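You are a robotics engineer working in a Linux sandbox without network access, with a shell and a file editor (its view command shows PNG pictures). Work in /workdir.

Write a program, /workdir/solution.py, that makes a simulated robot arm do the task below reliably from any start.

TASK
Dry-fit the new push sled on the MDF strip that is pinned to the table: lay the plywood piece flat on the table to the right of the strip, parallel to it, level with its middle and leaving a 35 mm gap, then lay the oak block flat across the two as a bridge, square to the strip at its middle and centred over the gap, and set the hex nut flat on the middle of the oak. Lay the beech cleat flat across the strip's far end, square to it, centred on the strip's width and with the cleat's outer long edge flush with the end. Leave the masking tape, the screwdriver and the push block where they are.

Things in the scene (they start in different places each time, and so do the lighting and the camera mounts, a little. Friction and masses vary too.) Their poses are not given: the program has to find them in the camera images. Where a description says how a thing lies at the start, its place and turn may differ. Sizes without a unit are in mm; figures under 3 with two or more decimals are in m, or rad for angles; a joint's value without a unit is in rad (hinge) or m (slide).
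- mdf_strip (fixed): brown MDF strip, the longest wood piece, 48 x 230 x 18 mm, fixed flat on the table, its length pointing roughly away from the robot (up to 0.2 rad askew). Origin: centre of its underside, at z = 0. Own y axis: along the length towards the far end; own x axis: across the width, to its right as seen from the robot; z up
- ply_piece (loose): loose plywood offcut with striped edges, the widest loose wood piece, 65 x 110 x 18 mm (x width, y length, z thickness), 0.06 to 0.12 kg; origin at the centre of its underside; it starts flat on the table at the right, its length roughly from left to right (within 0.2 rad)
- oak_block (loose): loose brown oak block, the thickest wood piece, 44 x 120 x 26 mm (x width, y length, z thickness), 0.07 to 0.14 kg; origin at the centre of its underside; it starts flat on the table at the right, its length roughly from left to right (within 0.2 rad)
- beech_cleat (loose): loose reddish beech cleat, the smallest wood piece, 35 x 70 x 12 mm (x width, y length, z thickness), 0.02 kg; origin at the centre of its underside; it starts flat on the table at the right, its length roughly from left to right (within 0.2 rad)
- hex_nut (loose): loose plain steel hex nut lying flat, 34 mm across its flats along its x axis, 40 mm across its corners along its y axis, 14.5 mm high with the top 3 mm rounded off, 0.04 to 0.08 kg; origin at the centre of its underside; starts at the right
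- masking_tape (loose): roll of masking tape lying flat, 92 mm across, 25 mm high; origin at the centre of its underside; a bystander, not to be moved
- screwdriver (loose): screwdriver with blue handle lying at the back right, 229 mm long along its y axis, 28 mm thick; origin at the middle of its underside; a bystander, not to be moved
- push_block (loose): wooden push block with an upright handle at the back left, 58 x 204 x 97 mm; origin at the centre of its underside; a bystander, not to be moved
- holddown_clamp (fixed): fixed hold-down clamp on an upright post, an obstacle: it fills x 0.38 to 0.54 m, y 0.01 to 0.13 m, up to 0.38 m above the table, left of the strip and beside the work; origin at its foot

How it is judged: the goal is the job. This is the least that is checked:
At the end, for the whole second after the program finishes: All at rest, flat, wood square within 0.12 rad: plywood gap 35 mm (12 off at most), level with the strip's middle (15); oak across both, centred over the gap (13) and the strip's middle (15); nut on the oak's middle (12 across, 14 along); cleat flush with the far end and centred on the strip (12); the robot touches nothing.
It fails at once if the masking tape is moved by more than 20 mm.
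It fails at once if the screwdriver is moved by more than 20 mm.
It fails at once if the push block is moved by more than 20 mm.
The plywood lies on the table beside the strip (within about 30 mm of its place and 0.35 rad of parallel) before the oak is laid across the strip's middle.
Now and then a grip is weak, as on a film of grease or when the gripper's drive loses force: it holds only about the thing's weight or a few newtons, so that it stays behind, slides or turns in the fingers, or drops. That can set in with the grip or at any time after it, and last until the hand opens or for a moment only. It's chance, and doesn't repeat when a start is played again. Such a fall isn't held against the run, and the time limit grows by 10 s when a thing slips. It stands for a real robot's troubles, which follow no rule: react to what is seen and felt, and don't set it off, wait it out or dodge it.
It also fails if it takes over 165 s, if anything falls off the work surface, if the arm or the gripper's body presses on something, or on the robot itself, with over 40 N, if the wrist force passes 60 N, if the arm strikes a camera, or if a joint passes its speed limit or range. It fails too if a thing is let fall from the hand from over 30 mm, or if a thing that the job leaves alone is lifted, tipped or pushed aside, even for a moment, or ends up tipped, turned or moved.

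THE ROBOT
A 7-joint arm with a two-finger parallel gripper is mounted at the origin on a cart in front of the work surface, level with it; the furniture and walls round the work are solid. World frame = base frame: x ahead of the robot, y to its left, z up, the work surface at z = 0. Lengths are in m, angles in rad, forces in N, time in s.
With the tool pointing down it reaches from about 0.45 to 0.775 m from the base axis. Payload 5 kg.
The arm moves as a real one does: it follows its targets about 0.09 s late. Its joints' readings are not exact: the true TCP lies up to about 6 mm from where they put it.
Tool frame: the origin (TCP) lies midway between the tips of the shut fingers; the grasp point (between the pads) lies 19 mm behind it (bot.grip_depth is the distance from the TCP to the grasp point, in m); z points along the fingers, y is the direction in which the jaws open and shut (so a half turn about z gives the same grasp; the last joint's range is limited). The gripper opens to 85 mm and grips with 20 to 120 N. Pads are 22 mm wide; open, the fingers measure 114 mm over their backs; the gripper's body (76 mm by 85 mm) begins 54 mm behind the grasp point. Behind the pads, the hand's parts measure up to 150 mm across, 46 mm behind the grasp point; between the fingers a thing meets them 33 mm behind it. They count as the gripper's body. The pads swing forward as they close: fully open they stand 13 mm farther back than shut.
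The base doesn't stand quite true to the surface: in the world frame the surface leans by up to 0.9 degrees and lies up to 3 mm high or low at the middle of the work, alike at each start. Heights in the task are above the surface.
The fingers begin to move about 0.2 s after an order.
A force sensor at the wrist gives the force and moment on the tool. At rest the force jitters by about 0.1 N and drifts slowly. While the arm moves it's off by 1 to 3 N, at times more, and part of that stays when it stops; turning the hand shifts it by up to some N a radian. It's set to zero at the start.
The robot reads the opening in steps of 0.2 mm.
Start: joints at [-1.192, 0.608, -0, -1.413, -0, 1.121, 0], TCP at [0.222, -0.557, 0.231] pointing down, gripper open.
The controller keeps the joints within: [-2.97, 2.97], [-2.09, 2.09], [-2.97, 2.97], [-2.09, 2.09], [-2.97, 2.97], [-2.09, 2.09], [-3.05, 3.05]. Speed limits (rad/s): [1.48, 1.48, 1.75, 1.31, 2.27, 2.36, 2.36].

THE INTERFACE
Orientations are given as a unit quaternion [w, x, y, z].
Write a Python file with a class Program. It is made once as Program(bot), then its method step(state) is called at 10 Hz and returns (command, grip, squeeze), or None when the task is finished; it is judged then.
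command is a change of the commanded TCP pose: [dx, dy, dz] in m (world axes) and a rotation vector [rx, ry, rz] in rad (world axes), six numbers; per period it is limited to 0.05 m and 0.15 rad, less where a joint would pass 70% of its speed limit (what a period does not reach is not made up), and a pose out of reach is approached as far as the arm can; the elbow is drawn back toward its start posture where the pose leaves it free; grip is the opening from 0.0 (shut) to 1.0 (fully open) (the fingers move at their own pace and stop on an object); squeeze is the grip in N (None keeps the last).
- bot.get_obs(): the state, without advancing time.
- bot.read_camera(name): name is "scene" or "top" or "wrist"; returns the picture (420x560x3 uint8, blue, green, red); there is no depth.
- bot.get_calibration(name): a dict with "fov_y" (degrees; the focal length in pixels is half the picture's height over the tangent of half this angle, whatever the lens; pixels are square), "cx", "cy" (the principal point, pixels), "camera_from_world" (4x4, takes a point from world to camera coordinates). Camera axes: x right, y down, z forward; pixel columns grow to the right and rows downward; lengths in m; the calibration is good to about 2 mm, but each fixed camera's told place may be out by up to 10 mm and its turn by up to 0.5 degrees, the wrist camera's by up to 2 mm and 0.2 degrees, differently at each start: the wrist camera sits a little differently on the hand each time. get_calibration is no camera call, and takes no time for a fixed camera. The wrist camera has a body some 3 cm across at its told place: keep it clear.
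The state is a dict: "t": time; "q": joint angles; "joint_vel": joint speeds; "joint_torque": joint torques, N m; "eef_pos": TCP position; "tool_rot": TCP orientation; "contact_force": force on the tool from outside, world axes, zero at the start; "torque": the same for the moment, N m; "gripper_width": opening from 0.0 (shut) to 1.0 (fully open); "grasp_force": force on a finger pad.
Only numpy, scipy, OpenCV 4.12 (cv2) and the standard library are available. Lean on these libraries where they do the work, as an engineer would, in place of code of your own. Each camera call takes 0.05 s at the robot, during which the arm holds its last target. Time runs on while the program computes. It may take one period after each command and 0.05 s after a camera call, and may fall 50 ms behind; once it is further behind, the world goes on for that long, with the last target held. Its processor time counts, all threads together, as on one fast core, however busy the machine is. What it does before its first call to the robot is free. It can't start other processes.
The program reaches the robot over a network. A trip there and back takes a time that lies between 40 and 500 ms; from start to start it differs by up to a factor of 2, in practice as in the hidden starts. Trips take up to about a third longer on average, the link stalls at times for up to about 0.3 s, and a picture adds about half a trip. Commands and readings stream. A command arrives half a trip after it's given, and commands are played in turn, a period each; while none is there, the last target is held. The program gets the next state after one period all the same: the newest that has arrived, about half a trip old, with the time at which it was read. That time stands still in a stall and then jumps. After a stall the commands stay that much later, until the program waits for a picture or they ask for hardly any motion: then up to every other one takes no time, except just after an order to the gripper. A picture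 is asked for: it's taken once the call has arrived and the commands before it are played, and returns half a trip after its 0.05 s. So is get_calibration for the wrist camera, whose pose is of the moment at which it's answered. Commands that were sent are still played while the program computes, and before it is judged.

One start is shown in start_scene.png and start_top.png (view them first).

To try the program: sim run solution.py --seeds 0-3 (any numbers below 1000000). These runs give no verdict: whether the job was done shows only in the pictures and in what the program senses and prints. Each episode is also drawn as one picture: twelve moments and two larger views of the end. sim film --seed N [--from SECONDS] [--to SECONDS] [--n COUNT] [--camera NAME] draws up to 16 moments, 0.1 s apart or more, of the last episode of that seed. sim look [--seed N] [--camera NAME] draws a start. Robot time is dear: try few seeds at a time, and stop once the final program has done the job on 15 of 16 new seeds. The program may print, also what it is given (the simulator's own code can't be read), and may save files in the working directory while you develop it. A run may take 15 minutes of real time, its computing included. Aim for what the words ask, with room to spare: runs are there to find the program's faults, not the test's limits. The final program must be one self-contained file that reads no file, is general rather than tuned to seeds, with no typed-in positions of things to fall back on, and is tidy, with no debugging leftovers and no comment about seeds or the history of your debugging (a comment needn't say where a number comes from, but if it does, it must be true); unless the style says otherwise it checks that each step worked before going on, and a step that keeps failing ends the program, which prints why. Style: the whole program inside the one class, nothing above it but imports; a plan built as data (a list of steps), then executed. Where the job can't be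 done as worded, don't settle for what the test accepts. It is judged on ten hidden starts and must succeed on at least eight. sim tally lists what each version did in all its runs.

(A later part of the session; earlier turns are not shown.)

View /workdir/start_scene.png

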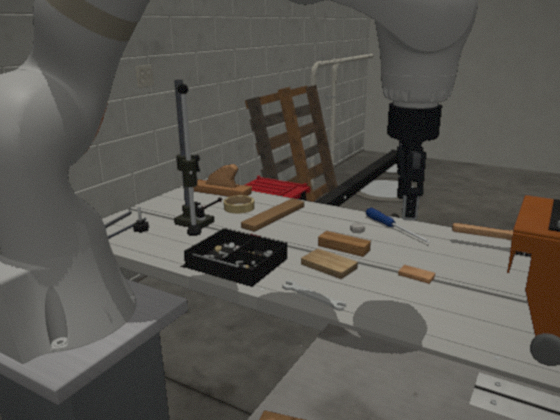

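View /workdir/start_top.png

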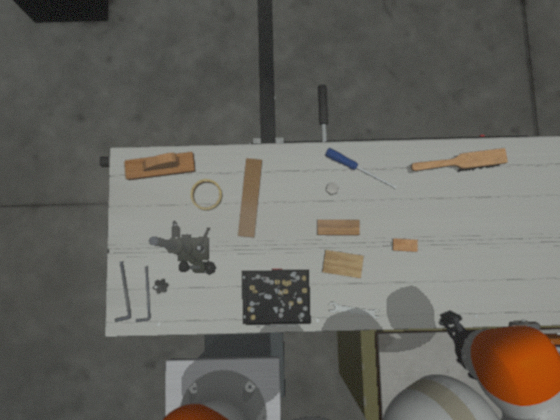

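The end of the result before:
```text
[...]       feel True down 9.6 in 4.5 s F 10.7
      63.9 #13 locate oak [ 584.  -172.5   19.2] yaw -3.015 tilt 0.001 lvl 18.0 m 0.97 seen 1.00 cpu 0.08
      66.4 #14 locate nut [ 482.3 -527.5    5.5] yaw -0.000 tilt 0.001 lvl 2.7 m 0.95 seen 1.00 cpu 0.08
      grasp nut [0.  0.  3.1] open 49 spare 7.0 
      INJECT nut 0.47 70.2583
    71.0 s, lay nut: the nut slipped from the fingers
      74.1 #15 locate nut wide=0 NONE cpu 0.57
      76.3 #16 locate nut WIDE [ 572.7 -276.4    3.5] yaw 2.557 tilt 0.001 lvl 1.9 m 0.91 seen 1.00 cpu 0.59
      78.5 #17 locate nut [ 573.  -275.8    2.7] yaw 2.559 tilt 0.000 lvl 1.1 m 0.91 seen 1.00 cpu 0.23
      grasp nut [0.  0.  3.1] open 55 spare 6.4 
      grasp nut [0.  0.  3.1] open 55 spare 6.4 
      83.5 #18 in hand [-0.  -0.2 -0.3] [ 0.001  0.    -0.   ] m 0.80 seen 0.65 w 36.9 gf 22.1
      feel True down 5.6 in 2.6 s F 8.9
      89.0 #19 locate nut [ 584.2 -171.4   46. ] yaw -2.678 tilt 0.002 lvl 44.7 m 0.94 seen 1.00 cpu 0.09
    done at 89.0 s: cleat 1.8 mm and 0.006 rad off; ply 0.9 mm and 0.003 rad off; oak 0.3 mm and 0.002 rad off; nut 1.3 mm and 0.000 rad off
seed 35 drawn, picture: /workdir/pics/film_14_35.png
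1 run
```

```bash
cd /workdir; python3 -c "
import pickle,cv2,numpy as np
p=pickle.load(open('d/r8474.pkl','rb'))[0]
cv2.imwrite('d/a.png',np.vstack([np.hstack([p[i]['ov'] for i in r]) for r in ((5,7,18),(19,20,21))]))"
```

View /workdir/d/a.png

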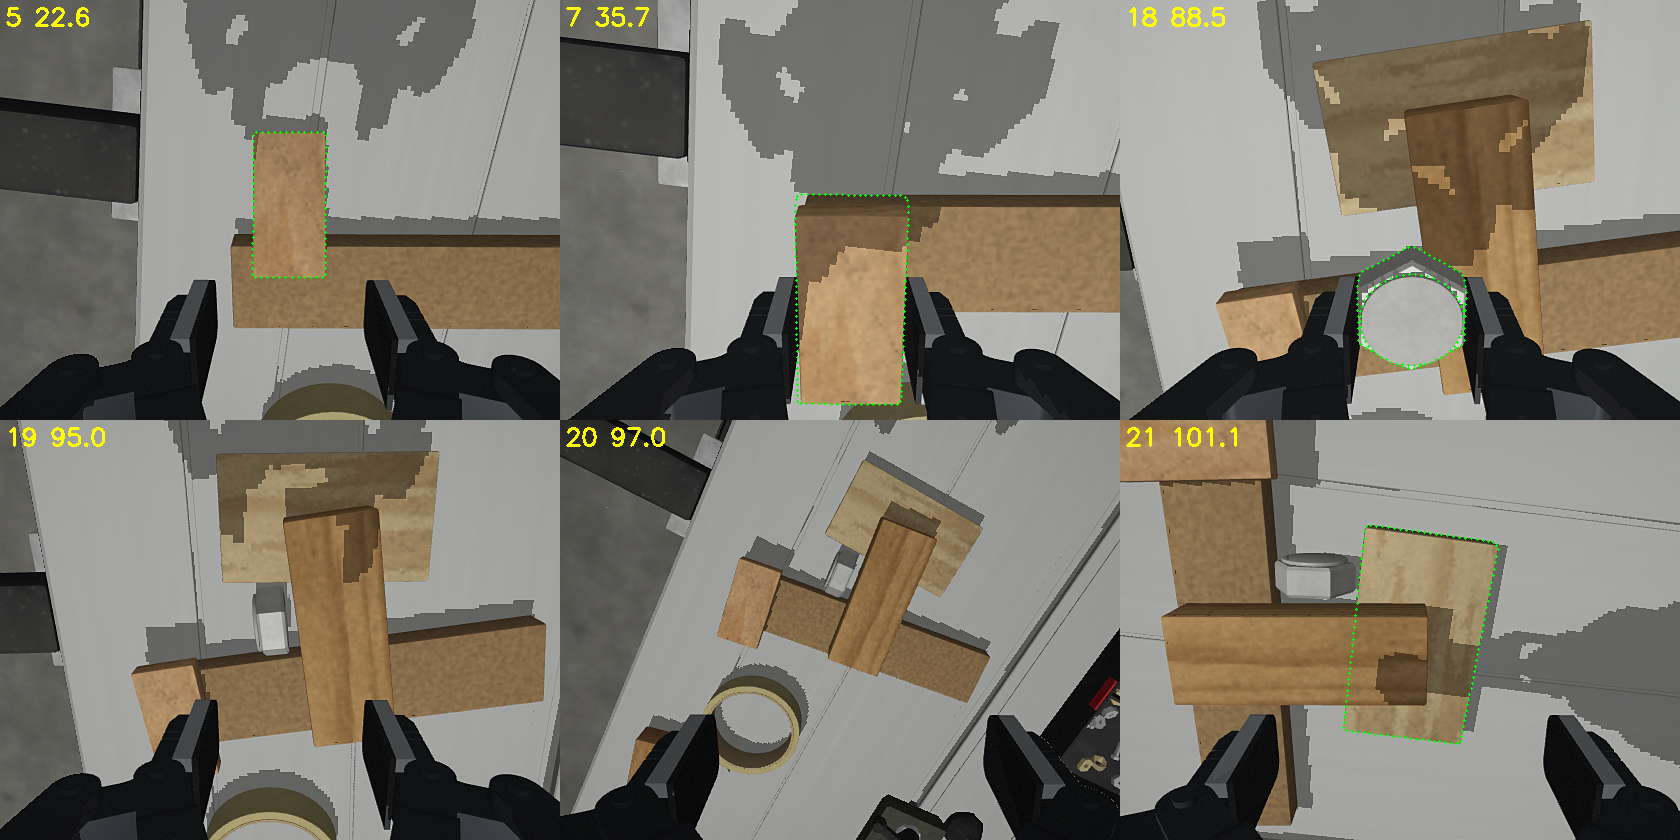

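```bash
cd /workdir; sed -n 1,480p solution.py; awk 'length>120' solution.py; python3 -m pyflakes solution.py
```

```bash
cd /workdir; sed -n '481,$p' solution.py
```

```text
import itertools
from types import SimpleNamespace

import cv2
import numpy as np
from scipy.optimize import least_squares
from scipy.spatial.transform import Rotation


class Program:
    """Dry-fits the push sled.

    The overhead camera gives a rough map. The wrist camera then measures each piece, by fitting its outline
    to the picture, before it is gripped, in the hand, and after it is laid. Poses are 4x4 matrices in the
    frame of the arm's own readings. Actions are generators that yield one command per period.
    """

    class Failure(Exception):
        """The job cannot go on."""

    class Setback(Exception):
        """One attempt went wrong and may be repeated."""

    # Width, length and height. In the wrist pictures the strip measures a little under its nominal 48 mm.
    SIZE = {"strip": (0.0476, 0.230, 0.018), "ply": (0.065, 0.110, 0.018), "oak": (0.044, 0.120, 0.026),
            "cleat": (0.035, 0.070, 0.012), "nut": (0.034, 0.040, 0.0145)}
    GAP = 0.035
    TRAY_HEIGHT = 0.05                  # allowed for the parts tray
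    CLAMP = np.array([[0.38, 0.01], [0.54, 0.01], [0.54, 0.13], [0.38, 0.13]])

    PERIOD = 0.1
    ATTEMPTS = 5
    FULL_OPENING = 0.085
    SQUEEZE = 22.0                      # light, so that a piece gives way in the fingers if it is bumped
    FINGER = (0.022, 0.0145)            # width and thickness
    TIP_CLEARANCE = 0.004               # of the fingertips above a gripped piece's underside
    CARRY_CLEARANCE = 0.020             # at least, of a carried piece above whatever it passes
    PLACE_TOLERANCE = (0.004, 0.05)     # m and rad: a piece farther off is laid again
    USUAL_YAW = -1.1                    # the hand stays within a quarter turn of this, camera away from the clamp
    # The tool's axes in a gripped piece's frame: pointing down, jaws across the width.
    JAWS = np.array([[0, 1, 0, 0], [1, 0, 0, 0], [0, 0, -1, 0], [0, 0, 0, 1]], float)

    # The part of the table that is mapped from the overhead picture.
    MAP_CELL = 0.002
    MAP_ORIGIN = np.array([0.30, -0.62])
    MAP_SHAPE = (340, 240)

    def __init__(self, bot):
        self.bot = bot
        self.state = bot.get_obs()
        self.target = self.tool()
        self.opening = self.FULL_OPENING
        self.wrist_lens = bot.get_calibration("wrist")
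        self.camera_from_tool = self.wrist_lens["camera_from_world"] @ self.target
        self.poses = {}         # best known pose of each piece
        self.rough = set()      # pieces known from the overhead picture only
        self.fresh = set()      # pieces seen by the wrist camera since anything could have moved them
        self.dropped = None     # a piece that slipped and has not been found again yet
        self.watched = None     # the piece that the hand has just measured and still hovers over
        self.clutter = []       # (outline, height) of everything else on the table
        self.nut_spots = []     # other places where the nut may be
        self.levels = []        # measured points of the table's surface
        self.running = self.execute(self.plan())

    def step(self, state):
        self.state = state
        try:
            return next(self.running, None)
        except self.Failure as reason:
            print(f"stopped at {state['t']:.1f} s: {reason}")
            return None

    # ------------------------------------------------------------------ the plan

    def plan(self):
        """The steps in order. A piece goes to `offset` in the frame of `base`, `level` above the table.

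        The cleat is laid first because it often starts where the plywood has to go.
        """
        strip, ply, oak, cleat = (self.SIZE[name] for name in ("strip", "ply", "oak", "cleat"))
        return [
            dict(action="map", piece="table"),
            dict(action="find", piece="nut"),
            dict(action="gauge", piece="strip"),
            dict(action="lay", piece="cleat", base="strip", offset=(0, (strip[1] - cleat[0]) / 2),
                 level=strip[2], turn=np.pi / 2),
            dict(action="lay", piece="ply", base="strip", offset=((strip[0] + ply[0]) / 2 + self.GAP, 0),
                 level=0.0, turn=0.0),
            dict(action="lay", piece="oak", base="strip", offset=((strip[0] + self.GAP) / 2, 0),
                 level=strip[2], turn=np.pi / 2),
            dict(action="lay", piece="nut", base="oak", offset=(0, 0), level=strip[2] + oak[2], turn=None),
        ]

    def execute(self, plan):
        """Always work on the first unfinished step, so that a piece knocked out of place is laid again."""
        actions = {"map": self.map_table, "find": self.find, "gauge": self.gauge, "lay": self.lay}
        finished, setbacks = set(), [0] * len(plan)
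        while True:
            pending = [index for index, step in enumerate(plan)
                       if not (self.in_place(step) if step["action"] == "lay" else index in finished)]
            if not pending:
                break
            index = pending[0]
            step = plan[index]
            try:
                yield from actions[step["action"]](step)
                finished.add(index)
            except self.Setback as reason:
                print(f"{self.state['t']:.1f} s, {step['action']} {step['piece']}: {reason}")
                setbacks[index] += 1
                yield from self.withdraw()
                if setbacks[index] >= self.ATTEMPTS:
                    raise self.Failure(f"'{step['action']} {step['piece']}' keeps failing: {reason}")
        print(f"done at {self.state['t']:.1f} s: " + "; ".join(
            self.describe(step) for step in plan if step["action"] == "lay"))

    def goal(self, step):
        base = self.poses[step["base"]]
        spot = self.apply(base, (*step["offset"], 0))[:2]
        yaw = self.yaw(self.poses[step["piece"]]) if step["turn"] is None else self.yaw(base) + step["turn"]
        return self.level_pose(spot, yaw, step["level"])

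    def misfit(self, step):
        """How far a piece is from its goal: sideways, in turn, in height and in tilt."""
        error = np.linalg.inv(self.goal(step)) @ self.poses[step["piece"]]
        turn = abs((self.yaw(error) + np.pi / 2) % np.pi - np.pi / 2)
        return np.linalg.norm(error[:2, 3]), turn, abs(error[2, 3]), self.tilt(error)

    def in_place(self, step):
        if step["piece"] not in self.fresh:
            return False
        return all(np.less(self.misfit(step), (*self.PLACE_TOLERANCE, 0.007, 0.08)))

    def describe(self, step):
        shift, turn, _, _ = self.misfit(step)
        return f"{step['piece']} {shift * 1000:.1f} mm and {turn:.3f} rad off"

    # ------------------------------------------------------------------ the steps

    def map_table(self, _step):
        yield from self.pause(1)
        self.poses, self.nut_spots, self.clutter = self.overhead(self.bot.read_camera("top"),
                                                                 self.bot.get_calibration("top"))
        self.poses["nut"] = self.nut_spots.pop(0)
        self.rough = set(self.poses)
        missing = sorted(set(self.SIZE) - self.rough)
        if missing:
            raise self.Setback(f"the overhead picture does not show: {', '.join(missing)}")

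    def find(self, step):
        yield from self.look(step["piece"])

    def gauge(self, step):
        """Measure the fixed piece with the hand turned two ways; the difference is the camera's mounting error."""
        name, seen = step["piece"], []
        along = self.yaw(self.poses[name]) + np.pi / 2
        for ahead, yaw in ((0.03, along), (0.0, along - np.pi / 2)):        # both ends have to be in each picture
            view = yield from self.picture_from(self.survey_pose(self.poses[name][:2, 3] + (ahead, 0), yaw))
            pose = self.locate(name, view)
            if pose is None:
                raise self.Setback("the wrist camera does not see it")
            self.record(name, pose)
            seen.append((view.tool[:2, :2], pose[:2, 3].copy()))
        (axes_a, spot_a), (axes_b, spot_b) = seen
        error = np.linalg.solve(axes_a - axes_b, spot_a - spot_b)
        if np.linalg.norm(error) > 0.007:
            raise self.Setback("two views of it disagree")
        self.camera_from_tool = self.camera_from_tool @ self.frame((*error, 0))
        self.poses[name] = self.level_pose(spot_b - axes_b @ error, self.yaw(pose))

    def lay(self, step):
        """Clear the way, move the piece to its goal, and check where it came to lie."""
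        name = step["piece"]
        if self.dropped:
            yield from self.look(self.dropped)
        if name not in self.fresh and self.misfit(step)[0] < 0.015:
            yield from self.look(name)
        if self.in_place(step):
            return
        for _ in self.SIZE:
            blocker = self.blocker(name, self.goal(step))
            if blocker is None:
                break
            yield from self.set_aside(blocker, self.site(name, self.goal(step)))
        yield from self.look(name)
        blocker = self.blocker(name, self.goal(step))
        if blocker is not None:
            raise self.Setback(f"the {blocker} is in the way")
        neighbour = self.neighbour(name)
        if neighbour is not None and self.choose_grasp(name, self.goal(step)) is None:
            yield from self.set_aside(neighbour, self.site(name, self.poses[name]) + self.site(name, self.goal(step)))
            yield from self.look(name)
        yield from self.transfer(name, self.goal(step))
        if not self.in_place(step):
            raise self.Setback(self.describe(step))

    def set_aside(self, name, site):
        name = self.rider(name) or name
        print(f"{self.state['t']:.1f} s: setting the {name} aside")
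        yield from self.look(name)
        yield from self.transfer(name, self.parking(name, site))

    def transfer(self, name, goal):
        grasp = self.choose_grasp(name, goal)
        if grasp is None:
            raise self.Setback(f"the fingers cannot get at the {name}")
        try:
            yield from self.pick(name, grasp)
            yield from self.carry(name, grasp)
            yield from self.set_down(name, grasp)
        finally:
            self.disturb(name, 0.015)
        yield from self.rise(self.view_height(name))
        yield from self.look(name, here=True)

    # ------------------------------------------------------------------ handling

    def pick(self, name, grasp):
        tool = grasp.start @ grasp.hold
        self.opening = grasp.opening
        above = self.highest(self.fingers(tool, grasp.opening), None) + self.table(tool[:2, 3])
        yield from self.move(self.at_height(tool, above + 0.025))
        yield from self.await_fingers()
        if grasp.tight:
            yield from self.move(self.at_height(tool, above + 0.004 - self.pad_retreat(grasp.opening) / 2), 0.08)
            yield from self.settle(self.check_clear)
            if (yield from self.feel_down(tool[2, 3], 0.001)):
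                yield from self.move(self.at_height(self.target, self.target[2, 3] + 0.005))
        else:
            yield from self.move(tool, 0.10, self.check_clear)
            yield from self.settle(self.check_clear)
        self.opening = 0.0
        yield from self.await_fingers()
        width, force = self.width(), self.state["grasp_force"]
        if not -0.004 < width - self.SIZE[name][0] < 0.007 or force < self.SQUEEZE / 2:
            self.opening = grasp.opening
            yield from self.await_fingers()
            raise self.Setback(f"poor grip on the {name} ({width * 1000:.0f} mm, {force:.0f} N)")
        grasp.hold = self.frame((0, 0, self.target[2, 3] - tool[2, 3])) @ grasp.hold

    def carry(self, name, grasp):
        """Lift the piece just clear of all that is on the way, and bring it over its goal."""
        def check():
            self.check_held(name, grasp)

        end = grasp.goal @ grasp.hold
        reach = np.hypot(*self.SIZE[name][:2]) / 2 + 0.015
        swept = self.hull(np.vstack([pose[:3, 3] + self.ring(reach, 0, 8) for pose in (grasp.start, grasp.goal)]))
        floor = max(self.table(pose[:2, 3]) for pose in (grasp.start, grasp.goal)) + self.highest(swept, name)
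        hang = self.target[2, 3] - self.apply(grasp.start, self.corners(name))[:, 2].min()
        clearance = max(self.CARRY_CLEARANCE, self.SIZE[name][2] + 0.002)       # so the fingers clear it if it drops
        height = max(floor + clearance + hang, self.target[2, 3] + 0.015)
        yield from self.move(self.at_height(self.target, height), 0.10, check)
        yield from self.move(self.at_height(end, height), 0.20, check)
        yield from self.settle(check)

    def set_down(self, name, grasp):
        """Lower the piece until it touches, and let go. If the grip wavers on the way, look at it again first."""
        def check():
            self.check_held(name, grasp)

        def wavers():
            check()
            return abs(self.state["grasp_force"] - steady) > 3

        for _ in range(self.ATTEMPTS):
            view = self.picture()
            check()
            steady = self.state["grasp_force"]
            tool, touch, doubt = self.landing(name, grasp, view)
            yield from self.move(self.at_height(tool, self.target[2, 3]), 0.10, check)
            yield from self.move(self.at_height(tool, min(touch + doubt, self.target[2, 3])), 0.05, wavers)
            yield from self.settle(check)
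            if not wavers() or self.state["contact_force"][2] > 5:
                break
        yield from self.feel_down(min(touch, tool[2, 3]) - 0.006, 0.0007, check)
        self.poses[name] = grasp.goal
        self.opening = grasp.opening
        yield from self.await_fingers()

    def landing(self, name, grasp, view):
        """From how the piece sits in the hand: the tool pose that puts it on its goal, the height at which
        something will first touch, and how much higher than that to start feeling for it."""
        height = self.SIZE[name][2]
        expected = np.linalg.inv(grasp.hold)
        held, doubt = self.locate_in_hand(name, view, expected), 0.002 + 0.3 * height
        if held is None:
            held, doubt = expected, height
        upright = grasp.goal @ grasp.hold
        turn = Rotation.from_matrix((grasp.goal @ np.linalg.inv(upright @ held))[:3, :3]).as_rotvec()
        tool = self.frame(rotvec=np.clip(turn, -0.2, 0.2)) @ upright
        centre = (0, 0, height / 2)
        tool[:3, 3] += self.apply(grasp.goal, centre) - self.apply(tool @ held, centre)
        lowest = min(self.apply(tool @ held, self.corners(name))[:, 2].min(),
                     self.apply(tool, (0, 0, expected[2, 3]))[2])
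        return tool, tool[2, 3] + grasp.goal[2, 3] - lowest, doubt

    def withdraw(self):
        """After a setback: put down whatever is still caught in the fingers, get clear, and open them."""
        if self.opening == 0:
            yield from self.pause(5)
            if self.width() > 0.005 and self.state["grasp_force"] > 3:
                yield from self.feel_down(self.table(self.target[:2, 3]) + self.TIP_CLEARANCE, 0.001)
                self.opening = min(self.width() + 0.015, self.FULL_OPENING)
                yield from self.await_fingers()
        yield from self.rise(max(self.target[2, 3], self.table(self.target[:2, 3]) + 0.10))
        self.opening = self.FULL_OPENING
        yield from self.await_fingers()

    def check_clear(self):
        if self.state["contact_force"][2] > 15:
            raise self.Setback("the fingers met something on the way down")

    def check_held(self, name, grasp):
        """Report a piece lost, and note whereabouts, once the fingers close on nothing."""
        if self.width() < self.SIZE[name][0] - 0.006:
            carried = self.tool() @ np.linalg.inv(grasp.hold)
            self.poses[name] = self.level_pose(carried[:2, 3], self.yaw(carried))
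            self.dropped = name
            self.disturb(name, 0.04)
            raise self.Setback(f"the {name} slipped from the fingers")

    # ------------------------------------------------------------------ room on the table

    def table(self, spot):
        """The table's height at a spot, from a plane through the measured points that trusts near ones most."""
        if not self.levels:
            return 0.0
        points = np.array(self.levels)
        offsets = points[:, :2] - spot
        weights = 1 / (0.001 + 0.005 * np.linalg.norm(offsets, axis=1))
        rows = np.vstack([np.c_[np.ones(len(points)), offsets] * weights[:, None], np.eye(3)[1:] / 0.012])
        return np.linalg.lstsq(rows, np.r_[points[:, 2] * weights, 0, 0], rcond=None)[0][0]

    def level_pose(self, spot, yaw, level=0.0):
        return self.frame((*spot, self.table(spot) + level), (0, 0, yaw))

    def level(self, pose):
        return pose[2, 3] - self.table(pose[:2, 3])

    def footprint(self, name, pose):
        return self.hull(self.apply(pose, self.corners(name)))

    def top(self, name):
        pose = self.poses[name]
        return self.apply(pose, self.corners(name))[:, 2].max() - self.table(pose[:2, 3])

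    def obstacles(self, ignored):
        """Outline and height above the table of everything but one piece."""
        return self.clutter + [(self.footprint(name, pose), self.top(name))
                               for name, pose in self.poses.items() if name != ignored]

    def highest(self, area, ignored):
        return max([height for outline, height in self.obstacles(ignored) if self.gap(area, outline) < 0.008],
                   default=0.0)

    def finger_blocks(self, tool, opening):
        """The corners of the lower part of each finger."""
        width, thickness = self.FINGER
        tip = -self.pad_retreat(opening)
        return [self.apply(tool, self.box((-width / 2, width / 2),
                                          (side * opening / 2, side * (opening / 2 + thickness)), (tip, tip - 0.02)))
                for side in (-1, 1)]

    def fingers(self, tool, opening):
        return self.hull(np.vstack(self.finger_blocks(tool, opening)))

    def site(self, name, pose):
        """The outlines that have to be free for laying a piece: its own and the open fingers'."""
        return [self.footprint(name, pose), self.fingers(pose @ self.JAWS, self.SIZE[name][0] + 0.014)]

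    def rider(self, name):
        """The topmost piece that lies on this one, if any."""
        outline = self.footprint(name, self.poses[name])
        for other in self.poses:
            if (other not in (name, "strip") and self.gap(outline, self.footprint(other, self.poses[other])) < -0.002
                    and self.poses[other][2, 3] > self.poses[name][2, 3] + 0.003):
                return self.rider(other) or other
        return None

    def blocker(self, name, goal):
        """A loose piece that lies on this one or in the way at its goal, if any."""
        site = self.site(name, goal)
        in_the_way = [other for other, pose in self.poses.items()
                      if other not in (name, "strip") and self.top(other) > self.level(goal) + 0.007
                      and min(self.gap(area, self.footprint(other, pose)) for area in site) < 0.006]
        return self.rider(name) or next(iter(in_the_way), None)

    def neighbour(self, name):
        """A loose piece close enough beside this one to keep the fingers out, if any."""
        outline = self.footprint(name, self.poses[name])
        gaps = {other: self.gap(outline, self.footprint(other, pose)) for other, pose in self.poses.items()
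                if other not in (name, "strip") and self.rider(other) != name}
        return min((other for other in gaps if gaps[other] < 0.02), key=gaps.get, default=None)

    def parking(self, name, site):
        """The nearest free place for a piece, away from a site that is being cleared."""
        here = self.poses[name]
        others = [outline for outline, _ in self.obstacles(name)] + site
        spots = self.box(np.arange(0.40, 0.70, 0.015), np.arange(-0.55, -0.15, 0.015), (0,))[:, :2]
        spots = [spot for spot in spots if 0.48 < np.linalg.norm(spot) < 0.74]
        for margin in (0.018, 0.008):
            for spot in sorted(spots, key=lambda spot: np.linalg.norm(spot - here[:2, 3])):
                pose = self.frame((*spot, 0), (0, 0, self.yaw(here)))
                areas = self.site(name, pose)
                if all(self.gap(area, outline) > margin for outline in others for area in areas):
                    return self.level_pose(spot, self.yaw(here))
        raise self.Failure(f"there is no free place to set the {name} aside")

    def equivalents(self, name, pose):
        """The poses that look the same and that the hand can turn to, the most convenient first."""
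        count = 6 if name == "nut" else 2
        turned = [pose @ self.frame(rotvec=(0, 0, 2 * np.pi * k / count)) for k in range(count)]
        return sorted(turned, key=self.awkwardness)[:count // 2]

    def awkwardness(self, pose):
        return abs((self.yaw(pose @ self.JAWS) - self.USUAL_YAW + np.pi) % (2 * np.pi) - np.pi)

    def choose_grasp(self, name, goal):
        """The grasp that leaves the fingers room at both ends of the move, as deep and central as can be, or None."""
        width, length, height = self.SIZE[name]
        obstacles = self.obstacles(name)
        floors = [self.table(pose[:2, 3]) for pose in (self.poses[name], goal)]

        def room(tool, opening, floor):
            least = 0.007
            for block in self.finger_blocks(tool, opening):
                tip = block[:, 2].min() - floor - self.pad_retreat(opening) + self.pad_retreat(width)
                if tip < 0.0005:
                    return -0.1
                outline = self.hull(block)
                least = min([least] + [self.gap(outline, other) for other, top in obstacles if top > tip - 0.0005])
            return least

        # Wood may be gripped off its middle; the nut askew to its flats, as it turns when the jaws close.
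        if name == "nut":
            variants = [(0.0, skew) for skew in (0, -0.2, 0.2, -0.4, 0.4)]
        else:
            variants = [(share * length, 0.0) for share in (0, -0.1, 0.1, -0.2, 0.2, -0.3, 0.3)]
        lifts = np.arange(self.TIP_CLEARANCE, height - 0.004, 0.003)
        options = []
        for start, (shift, skew), lift, slack in itertools.product(self.equivalents(name, self.poses[name]), variants,
                                                                   lifts, (0.015, 0.009)):
            cost = 0.12 * abs(shift) + 0.012 * abs(skew) + 0.5 * lift - 0.3 * slack + 0.001 * self.awkwardness(start)
            options.append((cost, start @ self.frame(rotvec=(0, 0, skew)), shift, lift,
                            (length if skew else width) + slack))
        best = None
        for cost, start, shift, lift, opening in sorted(options, key=lambda option: option[0]):
            if best is not None and cost - 0.007 >= best.cost:
                break
            hold = self.frame((0, shift, lift - self.pad_retreat(width))) @ self.JAWS
            end = (self.frame(goal[:3, 3], (0, 0, self.yaw(start))) if name == "nut"
                   else self.equivalents(name, goal)[0])
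            spare = min(room(pose @ hold, opening, floor) for pose, floor in zip((start, end), floors))
            cost += 3 * max(0.002 - spare, 0) - spare
            if best is None or cost < best.cost:
                best = SimpleNamespace(cost=cost, start=start, goal=end, hold=hold, opening=opening, spare=spare,
                                       tight=spare < 0.003 or self.tilt(start) > 0.08)
        return best if best.spare > -0.003 and self.tilt(best.start) < 0.6 else None

    # ------------------------------------------------------------------ motion

    def tool(self):
        return self.frame(self.state["eef_pos"],
                          Rotation.from_quat(self.state["tool_rot"], scalar_first=True).as_rotvec())

    def width(self):
        return self.state["gripper_width"] * self.FULL_OPENING

    def command(self, shift=(0, 0, 0), turn=(0, 0, 0)):
        rotation = Rotation.from_rotvec(turn) * Rotation.from_matrix(self.target[:3, :3])
        self.target = self.frame(self.target[:3, 3] + shift, rotation.as_rotvec())
        return np.r_[shift, turn].astype(float), self.opening / self.FULL_OPENING, self.SQUEEZE

    def pause(self, periods):
        for _ in range(periods):
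            yield self.command()

    @staticmethod
    def elbow(tool):
            pad = self.box((-0.013, 0.013), (side * (opening / 2 - 0.001), side * (opening / 2 + 0.016)), (tip + 0.002,))
        slope = [np.sqrt(np.abs(c * c * xx + 2 * c * s * xy + s * s * yy)) for c, s in zip(np.cos(angles), np.sin(angles))]
                miss = ((self.project(view, self.apply(pose, edges.points)) - edges.targets) * edges.normals).sum(axis=1)
            clutter += [(handle, 0.028), (np.array([p + s * across for p in (centre, tip) for s in (-0.006, 0.006)]), 0.02)]
```

```text
        """The elbow's approximate bend at a tool pose; it is the joint that limits the speed at long reach."""
        wrist = tool[:3, 3] - 0.29 * tool[:3, 2]
        return 2 * np.arccos(min(np.linalg.norm(wrist - (0, 0, 0.36)) / 0.82, 1.0))

    def move(self, tool, speed=0.22, check=None):
        """A smooth straight move at a mean speed, slower where a joint needs it; `check` may cut it short."""
        spot = tool[:2, 3]
        hand = self.hull(self.apply(tool, self.box((-0.038, 0.038), (-0.06, 0.06), (0,))))
        if not 0.42 < np.linalg.norm(spot) < 0.80 or self.gap(hand, self.CLAMP) < -0.01:
            raise self.Setback(f"the hand cannot go to {spot.round(3)}: out of reach or too near the clamp")
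        shift = tool[:3, 3] - self.target[:3, 3]
        turn = Rotation.from_matrix(tool[:3, :3] @ self.target[:3, :3].T).as_rotvec()
        distance, angle = np.linalg.norm(shift), np.linalg.norm(turn)
        if distance < 1e-4 and angle < 1e-3:
            return
        bend = abs(self.elbow(tool) - self.elbow(self.target))
        duration = max(distance / speed, angle / 0.8, bend / 0.45, 3 * np.sqrt(distance), 0.2)
        progress = (1 - np.cos(np.linspace(0, np.pi, int(np.ceil(duration / self.PERIOD)) + 1))) / 2
        for share in np.diff(progress):
            yield self.command(shift * share, turn * share)
            if check and check():
                return

    def rise(self, height):
        yield from self.move(self.at_height(self.target, height), 0.15)

    def settle(self, check=None):
        """Wait until the arm stands at its target; make up any part of a move that the controller cut short."""
        for _ in range(3):
            since = self.state["t"]
            while self.state["t"] - since < 1.2:
                yield self.command()
                if check:
                    check()
                error = np.linalg.inv(self.target) @ self.tool()
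                if np.linalg.norm(error[:3, 3]) < 0.0003 and np.abs(error[:3, :3] - np.eye(3)).max() < 0.002:
                    return
            if np.linalg.norm(self.state["contact_force"]) > 8:
                return
            wanted, self.target = self.target, self.tool()
            yield from self.move(wanted, 0.08, check)
        raise self.Failure("the arm does not reach its target")

    def feel_down(self, lowest, lead, check=None):
        """Creep down until something is felt (True) or the lowest height is reached (False).

        The arm is stiff and the link is slow, so the target never runs more than `lead` ahead of the reading.
        """
        unloaded = self.state["contact_force"][2]
        deadline = self.state["t"] + 15
        while self.state["eef_pos"][2] > lowest + 0.0003 and self.state["t"] < deadline:
            height, push = self.state["eef_pos"][2], self.state["contact_force"][2]
            if push - unloaded > 3.5 or push > 10:
                yield self.command((0, 0, height - self.target[2, 3]))
                return True
            yield self.command((0, 0, np.clip(max(height - lead, lowest) - self.target[2, 3], -lead / 2, 0)))
            if check:
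                check()
        return False

    def await_fingers(self):
        """Wait until the fingers have reached the ordered opening or have stopped on something."""
        first = last = self.state
        while abs(self.width() - self.opening) > 0.0015 and self.state["t"] - first["t"] < 2.0:
            yield self.command()
            if self.state["t"] > last["t"]:
                stopped = abs(self.state["gripper_width"] - last["gripper_width"]) < 0.003
                if self.opening == 0 and stopped and first["gripper_width"] - last["gripper_width"] > 0.04:
                    return
                last = self.state

    # ------------------------------------------------------------------ looking

    def picture(self):
        self.watched = None
        image = self.bot.read_camera("wrist")
        self.state = self.bot.get_obs()
        return self.wrist_view(image, self.tool(), self.width())

    def picture_from(self, tool):
        yield from self.move(tool)
        yield from self.settle()
        return self.picture()

    def view_height(self, name):
        return self.poses[name][2, 3] + (0.075 if name in ("nut", "cleat") else 0.10)

    def survey_pose(self, spot, yaw):
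        """A high viewpoint near a spot, within easy reach and away from the clamp."""
        spot = np.array([spot[0], min(spot[1], -0.075)])
        spot *= np.clip(np.linalg.norm(spot), 0.50, 0.70) / np.linalg.norm(spot)
        return self.frame((*spot, 0.255), (0, 0, yaw - np.pi / 2)) @ self.JAWS

    def close_pose(self, name):
        pose = self.poses[name]
        spot = pose[:2, 3] * np.clip(np.linalg.norm(pose[:2, 3]), 0.45, 0.77) / np.linalg.norm(pose[:2, 3])
        yaw = self.yaw(self.equivalents(name, pose)[0])
        height = self.view_height(name) + (0.04 if name == self.dropped else 0.0)
        return self.frame((*spot, max(height, self.table(spot) + 0.075)), (0, 0, yaw)) @ self.JAWS

    def look(self, name, here=False):
        """Measure a piece from close by. If it is not where it was thought to be, search from higher up."""
        if name == self.watched and name in self.fresh:
            return
        last = self.poses[name]
        if not here:
            self.opening = self.FULL_OPENING
        view = yield from self.picture_from(self.target if here else self.close_pose(name))
        pose = self.locate(name, view)
        if pose is None:
            self.opening = self.FULL_OPENING
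            view = yield from self.picture_from(self.survey_pose(self.poses[name][:2, 3], self.USUAL_YAW))
            pose = self.locate(name, view, wide=1)
            if pose is None:
                pose = self.locate(name, view, wide=2)
            if pose is not None:
                self.poses[name] = pose
                view = yield from self.picture_from(self.close_pose(name))
                pose = self.locate(name, view)
        if pose is None:
            untried = name == "nut" and name in self.rough and self.nut_spots
            self.poses[name] = self.nut_spots.pop(0) if untried else last
            raise self.Setback(f"the wrist camera does not see the {name}")
        self.record(name, pose)
        self.confirm_others(view)
        self.watched = name if self.tilt(pose) < 0.08 else None

    def record(self, name, pose):
        """Take a measured pose over. The first one of a piece also corrects the overhead map."""
        if name in self.rough:
            self.rough.remove(name)
            shift = pose[:2, 3] - self.poses[name][:2, 3]
            if np.linalg.norm(shift) < 0.03:
                self.clutter = [(outline + shift, height) for outline, height in self.clutter]
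                for other in self.rough:
                    self.poses[other] = self.level_pose(self.poses[other][:2, 3] + shift, self.yaw(self.poses[other]))
        if name != "nut" and self.tilt(pose) < 0.04 and (not self.levels or abs(self.level(pose)) < 0.007):
            self.levels.append(pose[:3, 3].copy())
        self.poses[name] = pose
        self.fresh.add(name)
        if name == self.dropped:
            self.dropped = None

    def disturb(self, name, distance):
        """A piece was handled or fell: it and its loose neighbours have to be seen again."""
        outline = self.footprint(name, self.poses[name])
        self.fresh -= {other for other, pose in self.poses.items()
                       if other != "strip" and self.gap(outline, self.footprint(other, pose)) < distance}

    def confirm_others(self, view):
        """Update the disturbed neighbours that a picture shows nearly where they were."""
        for name in sorted(set(self.poses) - self.fresh - self.rough - {self.dropped}, key=self.top, reverse=True):
            clues = self.evidence(name, view, self.covers(name))
            fit = self.refine(name, view, clues, self.poses[name], (0.003, 0.003, 0.001, 0.005, 0.005, 0.03))
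            if fit.seen > 0.4 and self.convincing(name, fit, view, 0.85):
                self.poses[name] = fit.pose
                self.fresh.add(name)

    def covers(self, name):
        """The pieces that lie higher than this one and may hide some of it."""
        return [other for other, pose in self.poses.items() if self.level(pose) > self.level(self.poses[name]) + 0.009]

    def convincing(self, name, fit, view, match=0.78):
        """Whether a fit's outline lies on edges, and its top face is wood-coloured (or, for the nut, is not)."""
        width, length, height = self.SIZE[name]
        face = self.box(np.linspace(-0.3, 0.3, 5) * width, np.linspace(-0.3, 0.3, 5) * length, (height,))
        column, row = np.round(self.project(view, self.apply(fit.pose, face))).astype(int).T
        wooden = np.median(view.colour[row.clip(0, 419), column.clip(0, 559), 0]) > 0.25
        return wooden != (name == "nut") and fit.match > match

    def plausible(self, name, pose):
        """Whether a pose is neither sunk into the table, nor floating, nor in the tray or the clamp."""
        outline = self.footprint(name, pose)
        tall = [other for other, height in self.clutter if height >= self.TRAY_HEIGHT] + [self.CLAMP]
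        bottom = self.apply(pose, self.corners(name))[:, 2].min() - self.table(pose[:2, 3])
        return (-0.016 < bottom < self.highest(outline, name) + 0.016
                and all(self.gap(outline, other) > -0.02 for other in tall))

    def locate(self, name, view, wide=0):
        """The pose of a piece near its last known one, or None. `wide`: rings of tiles to search all round it."""
        last = self.poses[name]
        lost = wide or name == self.dropped
        if lost:
            lookalikes = [other for other in self.poses if other != name and "nut" not in (name, other)]
            clues = self.evidence(name, view, known=lookalikes)
            tiles = 0.07 * np.arange(-wide, wide + 1)
            levels = (0.0, 0.018, 0.044) if name == "nut" or not wide else (0.009,)
            centres = [self.level_pose(last[:2, 3] + tile[:2], self.yaw(last), tile[2])
                       for tile in self.box(tiles, tiles, levels)]
        else:
            clues = self.evidence(name, view, covers=self.covers(name))
            centres = [last]
        if name == "nut":
            turns = np.arange(-0.5, 0.52, 0.13)
        else:
            turns = np.arange(-np.pi / 2, np.pi / 2, 0.06) if lost else np.arange(-0.16, 0.17, 0.04)
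        guesses = [centre @ self.frame(rotvec=(0, 0, turn)) for centre in centres for turn in turns]
        starts = self.search(name, view, clues, guesses, 0.036 if lost else 0.026, 6 if lost else 2)

        def best(fits):
            fits = [fit for fit in fits
                    if fit.seen > 0.5 and self.convincing(name, fit, view) and self.plausible(name, fit.pose)]
            return max(fits, key=lambda fit: fit.match, default=None)

        depth = 0.002 if name == "nut" and self.levels and not lost else 0.012
        flat = best(self.refine(name, view, clues, self.frame(start[:3, 3], (0, 0, self.yaw(start))),
                                (0.01, 0.01, depth, 0.006, 0.006, 0.1)) for start in starts)
        if flat is not None and (name == "strip" or flat.match > 0.90):
            return flat.pose
        leans = ((0, 0, 0), (0.25, 0, 0), (-0.25, 0, 0), (0, 0.3, 0), (0, -0.3, 0))
        free = best(self.refine(name, view, clues, start @ self.frame((0, 0, 0.005), lean),
                                (0.01, 0.01, 0.015, 0.2, 0.2, 0.1), (12, 8, 5, 3, 2))
                    for start in starts[:3] for lean in leans)
        if flat is None or free is None:
            return getattr(flat or free, "pose", None)
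        leaning = self.tilt(free.pose) * self.SIZE[name][1] > 0.010 and free.match > flat.match + 0.06
        return free.pose if leaning else flat.pose

    def locate_in_hand(self, name, view, expected):
        """A gripped piece's pose in the tool frame, or None. It can only slide and swing between the pads."""
        clues = self.evidence(name, view)
        start = view.tool @ expected
        fit = self.refine(name, view, clues, start, (0.002, 0.004, 0.002, 0.01, 0.005, 0.02), (10, 6, 3, 2))
        if not self.convincing(name, fit, view, 0.88):
            pivot = self.frame((0, -expected[0, 3], 0.7 * self.SIZE[name][2]))
            moved = [start @ self.frame((0, 0, -drop)) @ pivot @ self.frame(rotvec=(swing, 0, 0)) @ np.linalg.inv(pivot)
                     for swing in (0, -0.15, 0.15, -0.35, 0.35, -0.6, 0.6) for drop in (0.001, 0.006)]
            fits = [self.refine(name, view, clues, pose, (0.002, 0.008, 0.005, 0.15, 0.01, 0.02), (16, 8, 4, 2))
                    for pose in moved]
            fit = max([fit] + fits, key=lambda other: other.match + 0.05 * (other is fit))
        return np.linalg.inv(view.tool) @ fit.pose if self.convincing(name, fit, view) else None

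    # ------------------------------------------------------------------ geometry

    @staticmethod
    def frame(position=(0, 0, 0), rotvec=(0, 0, 0)):
        pose = np.eye(4)
        pose[:3, :3] = Rotation.from_rotvec(rotvec).as_matrix()
        pose[:3, 3] = position
        return pose

    @staticmethod
    def at_height(pose, height):
        pose = pose.copy()
        pose[2, 3] = height
        return pose

    @staticmethod
    def apply(pose, points):
        return np.asarray(points) @ pose[:3, :3].T + pose[:3, 3]

    @staticmethod
    def yaw(pose):
        return np.arctan2(pose[1, 0], pose[0, 0])

    @staticmethod
    def tilt(pose):
        return np.arccos(min(abs(pose[2, 2]), 1.0))

    @staticmethod
    def box(xs, ys, zs):
        return np.array(list(itertools.product(xs, ys, zs)), float)

    @staticmethod
    def ring(radius, z, count):
        angle = np.pi / 2 + 2 * np.pi * np.arange(count) / count
        return np.c_[radius * np.cos(angle), radius * np.sin(angle), np.full(count, z)]

    @staticmethod
    def hull(points):
        """The convex outline of points seen from above."""
        return cv2.convexHull(np.ascontiguousarray(points[:, :2], np.float32))[:, 0].astype(float)

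    @staticmethod
    def gap(first, second):
        """The width of the widest lane along an edge between two convex outlines; negative if they overlap."""
        edges = np.vstack([np.roll(outline, 1, axis=0) - outline for outline in (first, second)])
        edges = edges[np.linalg.norm(edges, axis=1) > 1e-5]
        axes = np.array([edges[:, 1], -edges[:, 0]]) / np.linalg.norm(edges, axis=1)
        a, b = first @ axes, second @ axes
        return np.maximum(a.min(axis=0) - b.max(axis=0), b.min(axis=0) - a.max(axis=0)).max()

    def corners(self, name):
        """The corners of a piece's convex shape in its own frame."""
        width, length, height = self.SIZE[name]
        if name == "nut":
            return np.vstack([self.ring(length / 2, 0, 6), self.ring(length / 2, height - 0.003, 6),
                              self.ring(0.49 * width, height, 18)])
        return self.box((-width / 2, width / 2), (-length / 2, length / 2), (0, height))

    @staticmethod
    def pad_retreat(opening):
        """How far the fingertips stand behind the TCP at this opening (a swinging link)."""
        return 0.0572 - np.sqrt(0.0575 ** 2 - (opening / 2 - 0.0055) ** 2)

    @staticmethod
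    def fill(image, points, value):
        cv2.fillConvexPoly(image, cv2.convexHull(np.round(points).astype(np.int32)), value)

    # ------------------------------------------------------------------ pictures

    @staticmethod
    def projection(calibration, camera_from_world):
        focal = 210 / np.tan(np.radians(calibration["fov_y"]) / 2)
        lens = np.array([[focal, 0, calibration["cx"]], [0, focal, calibration["cy"]], [0, 0, 1]])
        return lens @ np.asarray(camera_from_world)[:3]

    @staticmethod
    def project(view, points):
        ray = points @ view.matrix[:, :3].T + view.matrix[:, 3]
        return ray[..., :2] / ray[..., 2:]

    @staticmethod
    def channels(image, blur):
        """Log colour ratios (warmth, tint), which shadows hardly change, and log brightness."""
        blue, green, red = cv2.split(np.log(cv2.GaussianBlur(image.astype(np.float32), (0, 0), blur) + 4))
        return cv2.merge([red - blue, red + blue - 2 * green, green])

    def wrist_view(self, image, tool, opening):
        view = SimpleNamespace(matrix=self.projection(self.wrist_lens, self.camera_from_tool @ np.linalg.inv(tool)),
                               colour=self.channels(image, 0.7), hand=np.zeros(image.shape[:2], np.uint8), tool=tool)
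        tip = -self.pad_retreat(opening)
        for side in (-1, 1):
            pad = self.box((-0.013, 0.013), (side * (opening / 2 - 0.001), side * (opening / 2 + 0.016)), (tip + 0.002,))
            knuckle = self.box((-0.02, 0.02), (side * (opening / 2 - 0.001), side * 0.075), (tip - 0.06,))
            self.fill(view.hand, self.project(view, self.apply(tool, np.vstack([pad, knuckle]))), 1)
        return view

    def outline(self, name, pose, view, spacing):
        """Points along a piece's outline as seen in the view (own frame), and their normals in the picture."""
        corners = self.corners(name)
        pixels = self.project(view, self.apply(pose, corners))
        loops = [cv2.convexHull(pixels.astype(np.float32), returnPoints=False).ravel()]
        if name == "nut":
            loops.append(np.arange(12, len(corners)))
        start, end = np.concatenate(loops), np.concatenate([np.roll(loop, -1) for loop in loops])
        along = pixels[end] - pixels[start]
        length = np.linalg.norm(along, axis=1)
        counts = np.round(length / spacing + 0.2).astype(int)
        edge = np.repeat(np.arange(len(start)), counts)
        share = np.concatenate([(np.arange(n) + 0.5) / max(n, 1) for n in counts])[:, None]
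        points = corners[start[edge]] * (1 - share) + corners[end[edge]] * share
        return points, np.c_[along[edge, 1], -along[edge, 0]] / length[edge, None]

    def evidence(self, name, view, covers=(), known=()):
        """A view's colours, weighted for one piece, and the pixels that say nothing about that piece.

        These are the hand, the pieces in `covers`, and the outlines of the pieces in `known`.
        """
        weights, soft = ((1.0, 0.0, 1.0), 0.012) if name == "nut" else ((1.0, 1.0, 0.25), 0.04)
        colour = view.colour * np.float32(weights)
        hidden = view.hand.copy()
        for other in (*covers, *known):
            pixels = self.project(view, self.apply(self.poses[other], self.corners(other)))
            cv2.drawContours(hidden, [cv2.convexHull(np.round(pixels).astype(np.int32))], 0, 1,
                             cv2.FILLED if other in covers else 2)
        hidden[[0, -1]] = hidden[:, [0, -1]] = 1
        hidden = cv2.dilate(hidden, np.ones((7, 7), np.uint8)) > 0
        return SimpleNamespace(colour=colour, soft=soft, hidden=hidden)

    @staticmethod
    def edge_maps(clues, slack):
        """Edge strength (0 to 1) in eight directions, spread over `slack` pixels."""
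        gx, gy = (cv2.Sobel(clues.colour, cv2.CV_32F, *order, scale=1 / 8) for order in ((1, 0), (0, 1)))
        xx, xy, yy = (np.einsum("ijk,ijk->ij", a, b) for a, b in ((gx, gx), (gx, gy), (gy, gy)))
        angles = np.arange(8, dtype=np.float32) * np.float32(np.pi / 8)
        slope = [np.sqrt(np.abs(c * c * xx + 2 * c * s * xy + s * s * yy)) for c, s in zip(np.cos(angles), np.sin(angles))]
        maps = []
        for k in range(8):
            across, along = slope[k], slope[k - 4]
            strength = np.maximum(across - 1.5 * along, 0) / (across + clues.soft)
            strength = cv2.dilate(strength, cv2.getStructuringElement(cv2.MORPH_ELLIPSE, (slack, slack)))
            strength = cv2.GaussianBlur(strength, (0, 0), slack / 4)
            strength[clues.hidden] = 0.25
            maps.append(strength)
        return np.array(maps)

    def search(self, name, view, clues, guesses, span, keep):
        """Slide each guessed pose over a level grid; return the best-matching distinct poses."""
        maps = self.edge_maps(clues, 5)
        steps = np.linspace(-span, span, 27)
        shifts = self.box(steps, steps, (0,))
        found = []
        for guess in guesses:
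            points, normals = self.outline(name, guess, view, 6 if name == "nut" else 10)
            direction = np.round(np.arctan2(normals[:, 1], normals[:, 0]) * 8 / np.pi).astype(int) % 8
            pixels = np.round(self.project(view, self.apply(guess, points) + shifts[:, None])).astype(int)
            score = maps[direction, pixels[..., 1].clip(0, 419), pixels[..., 0].clip(0, 559)].mean(axis=1)
            found.append((score.max(), self.frame(shifts[score.argmax()]) @ guess))
        best = []
        for _, pose in sorted(found, key=lambda item: -item[0]):
            if len(best) < keep and all(np.linalg.norm(pose - other) > 0.15 or
                                        np.linalg.norm(pose[:3, 3] - other[:3, 3]) > 0.005 for other in best):
                best.append(pose)
        return best

    def edge_points(self, name, pose, view, clues, reach):
        """The likeliest edge along the normal of each visible outline point, and how well the outline matches."""
        points, normals = self.outline(name, pose, view, 3 if name == "nut" else 5)
        pixels = self.project(view, self.apply(pose, points))
        column, row = np.round(pixels).astype(int).T
        seen = ~clues.hidden[row.clip(0, 419), column.clip(0, 559)]
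        if seen.sum() < 12:
            return None
        points, normals, pixels = points[seen], normals[seen], pixels[seen]
        offsets = np.arange(-reach - 1.5, reach + 1.6, 0.5)
        grid = (pixels[:, None] + offsets[:, None] * normals[:, None]).astype(np.float32)
        profile = cv2.remap(clues.colour, grid[..., 0], grid[..., 1], cv2.INTER_LINEAR, borderMode=cv2.BORDER_REPLICATE)
        slope = np.linalg.norm(profile[:, 2:] - profile[:, :-2], axis=2)
        offsets = offsets[1:-1]
        inner = slope[:, 2:-2] * (slope[:, 2:-2] >= np.maximum(slope[:, 1:-3], slope[:, 3:-1]))
        merit = inner / (inner + 2 * clues.soft) * np.exp(-0.5 * (offsets[2:-2] / (1.2 * reach)) ** 2)
        support = np.minimum(inner / clues.soft, 1.0) ** 2 * np.exp(-0.5 * (offsets[2:-2] / 1.3) ** 2)
        window = merit.argmax(axis=1)[:, None] + np.arange(5)
        peak = np.take_along_axis(slope, window, axis=1)
        weight = peak - peak.min(axis=1, keepdims=True) + 1e-9
        offset = (weight * offsets[window]).sum(axis=1) / weight.sum(axis=1)
        strength = (merit.max(axis=1) > 0) * np.minimum(peak[:, 2] / clues.soft, 1.0)
        return SimpleNamespace(points=points, normals=normals, targets=pixels + offset[:, None] * normals,
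                               strength=strength, seen=seen.mean(), match=support.max(axis=1).mean())

    def refine(self, name, view, clues, start, spread, reaches=(6, 4, 3, 2)):
        """Fit a pose to the edges. `spread`: how far it may stray from `start` (own x, y, z and turns about them)."""
        spread, change = np.array(spread), np.zeros(6)
        for reach in reaches:
            edges = self.edge_points(name, start @ self.frame(*np.split(change * spread, 2)), view, clues, reach)
            if edges is None:
                return SimpleNamespace(pose=start, match=0.0, seen=0.0)

            def residuals(x):
                pose = start @ self.frame(*np.split(x * spread, 2))
                miss = ((self.project(view, self.apply(pose, edges.points)) - edges.targets) * edges.normals).sum(axis=1)
                miss = np.sign(miss) * np.sqrt(np.log1p((miss / (0.25 * reach)) ** 2))
                return np.r_[0.5 * edges.strength * miss, x]

            change = least_squares(residuals, change, method="lm", max_nfev=60, xtol=1e-4, ftol=1e-4).x
        pose = start @ self.frame(*np.split(change * spread, 2))
        edges = self.edge_points(name, pose, view, clues, 3)
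        if edges is None:
            return SimpleNamespace(pose=start, match=0.0, seen=0.0)
        return SimpleNamespace(pose=pose, match=edges.match, seen=edges.seen)

    # ------------------------------------------------------------------ the overhead picture

    def cells(self, points):
        return (np.asarray(points)[..., :2] - self.MAP_ORIGIN) / self.MAP_CELL

    def metres(self, cells):
        return np.asarray(cells, float) * self.MAP_CELL + self.MAP_ORIGIN

    def overhead(self, image, calibration):
        """Rough poses of the wood, places that may be the nut, and the outlines of everything else."""
        matrix = self.projection(calibration, calibration["camera_from_world"])
        plane = np.array([[self.MAP_CELL, 0, self.MAP_ORIGIN[0]], [0, self.MAP_CELL, self.MAP_ORIGIN[1]],
                          [0, 0, 0.016], [0, 0, 1]])
        flat = cv2.warpPerspective(image, matrix @ plane, self.MAP_SHAPE[::-1],
                                   flags=cv2.WARP_INVERSE_MAP | cv2.INTER_CUBIC)
        colour = self.channels(flat, 0.8)
        warmth, _, light = cv2.split(colour - np.median(colour, axis=(0, 1)).astype(np.float32))

        def blobs(mask, least_area):
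            mask = cv2.morphologyEx(mask.astype(np.uint8), cv2.MORPH_OPEN, np.ones((3, 3), np.uint8))
            contours = cv2.findContours(mask, cv2.RETR_EXTERNAL, cv2.CHAIN_APPROX_NONE)[0]
            return [self.metres(c[:, 0]) for c in contours if cv2.contourArea(c) * self.MAP_CELL ** 2 > least_area]

        def rectangle(blob):
            corners = cv2.boxPoints(cv2.minAreaRect(np.float32(blob * 1000))) / 1000
            short, long = sorted((corners[1] - corners[0], corners[2] - corners[1]), key=np.linalg.norm)
            return corners.mean(axis=0), np.linalg.norm(short), np.linalg.norm(long), long / np.linalg.norm(long)

        wood, poses = blobs(warmth > 0.28, 0.001), {}
        for name in ("strip", "ply", "oak", "cleat"):
            misfit = [np.hypot(2 * (width - self.SIZE[name][0]), length - self.SIZE[name][1])
                      for _, width, length, _ in map(rectangle, wood)]
            if misfit and min(misfit) < 0.025:
                centre, _, _, axis = rectangle(wood.pop(int(np.argmin(misfit))))
                axis = axis if axis[0] + axis[1] > 0 else -axis
                poses[name] = self.frame((*centre, 0), (0, 0, np.arctan2(-axis[0], axis[1])))
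        clutter = [(blob, 0.03) for blob in wood]
        speckle = cv2.morphologyEx(light, cv2.MORPH_TOPHAT, np.ones((11, 11), np.uint8))
        tray = (cv2.blur(speckle, (17, 17)) > 0.03) & (light - speckle < -0.55)
        clutter += [(blob, self.TRAY_HEIGHT) for blob in blobs(tray, 0.008)]
        for handle in blobs(warmth < -0.35, 0.001):
            centre, _, length, axis = rectangle(handle)
            axis = np.linalg.svd(handle - handle.mean(axis=0), full_matrices=False)[2][0]
            axis, across = (axis if axis[1] < 0 else -axis), np.array([-axis[1], axis[0]])
            tip = centre + axis * (0.229 - length / 2)
            clutter += [(handle, 0.028), (np.array([p + s * across for p in (centre, tip) for s in (-0.006, 0.006)]), 0.02)]

        taken = np.zeros(self.MAP_SHAPE, np.uint8)
        for points in [blob for blob, _ in clutter] + [self.apply(poses[n], self.corners(n)) for n in poses]:
            self.fill(taken, self.cells(points), 1)
        gx, gy = (cv2.Sobel(light, cv2.CV_32F, *order, scale=1 / 8) for order in ((1, 0), (0, 1)))
        rims = []
        for angle in np.arange(16) * np.pi / 8:
            c, s = float(np.cos(angle)), float(np.sin(angle))
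            outward, sideways = np.abs(c * gx + s * gy), np.abs(c * gy - s * gx)
            rim = cv2.dilate(np.maximum(outward - sideways, 0) / (outward + 0.015), np.ones((3, 3), np.uint8))
            radius = 0.018 / self.MAP_CELL
            rims.append(cv2.warpAffine(rim, np.float32([[1, 0, -c * radius], [0, 1, -s * radius]]), rim.shape[::-1]))
        roundness = cv2.GaussianBlur(np.sort(rims, axis=0)[:12].mean(axis=0), (0, 0), 1)
        roundness[cv2.distanceTransform(1 - taken, cv2.DIST_L2, 3) * self.MAP_CELL < 0.015] = 0
        x, y = np.moveaxis(self.metres(np.dstack(np.indices(self.MAP_SHAPE)[::-1])), 2, 0)
        roundness[(np.hypot(x, y) < 0.43) | (np.hypot(x, y) > 0.80) | (y > -0.1)] = 0
        nuts = []
        for _ in range(4):
            cell = cv2.minMaxLoc(roundness)[3]
            nuts.append(self.frame((*self.metres(cell), 0)))
            cv2.circle(roundness, cell, 15, 0, -1)
        return poses, nuts, [(self.hull(points), height) for points, height in clutter]
```

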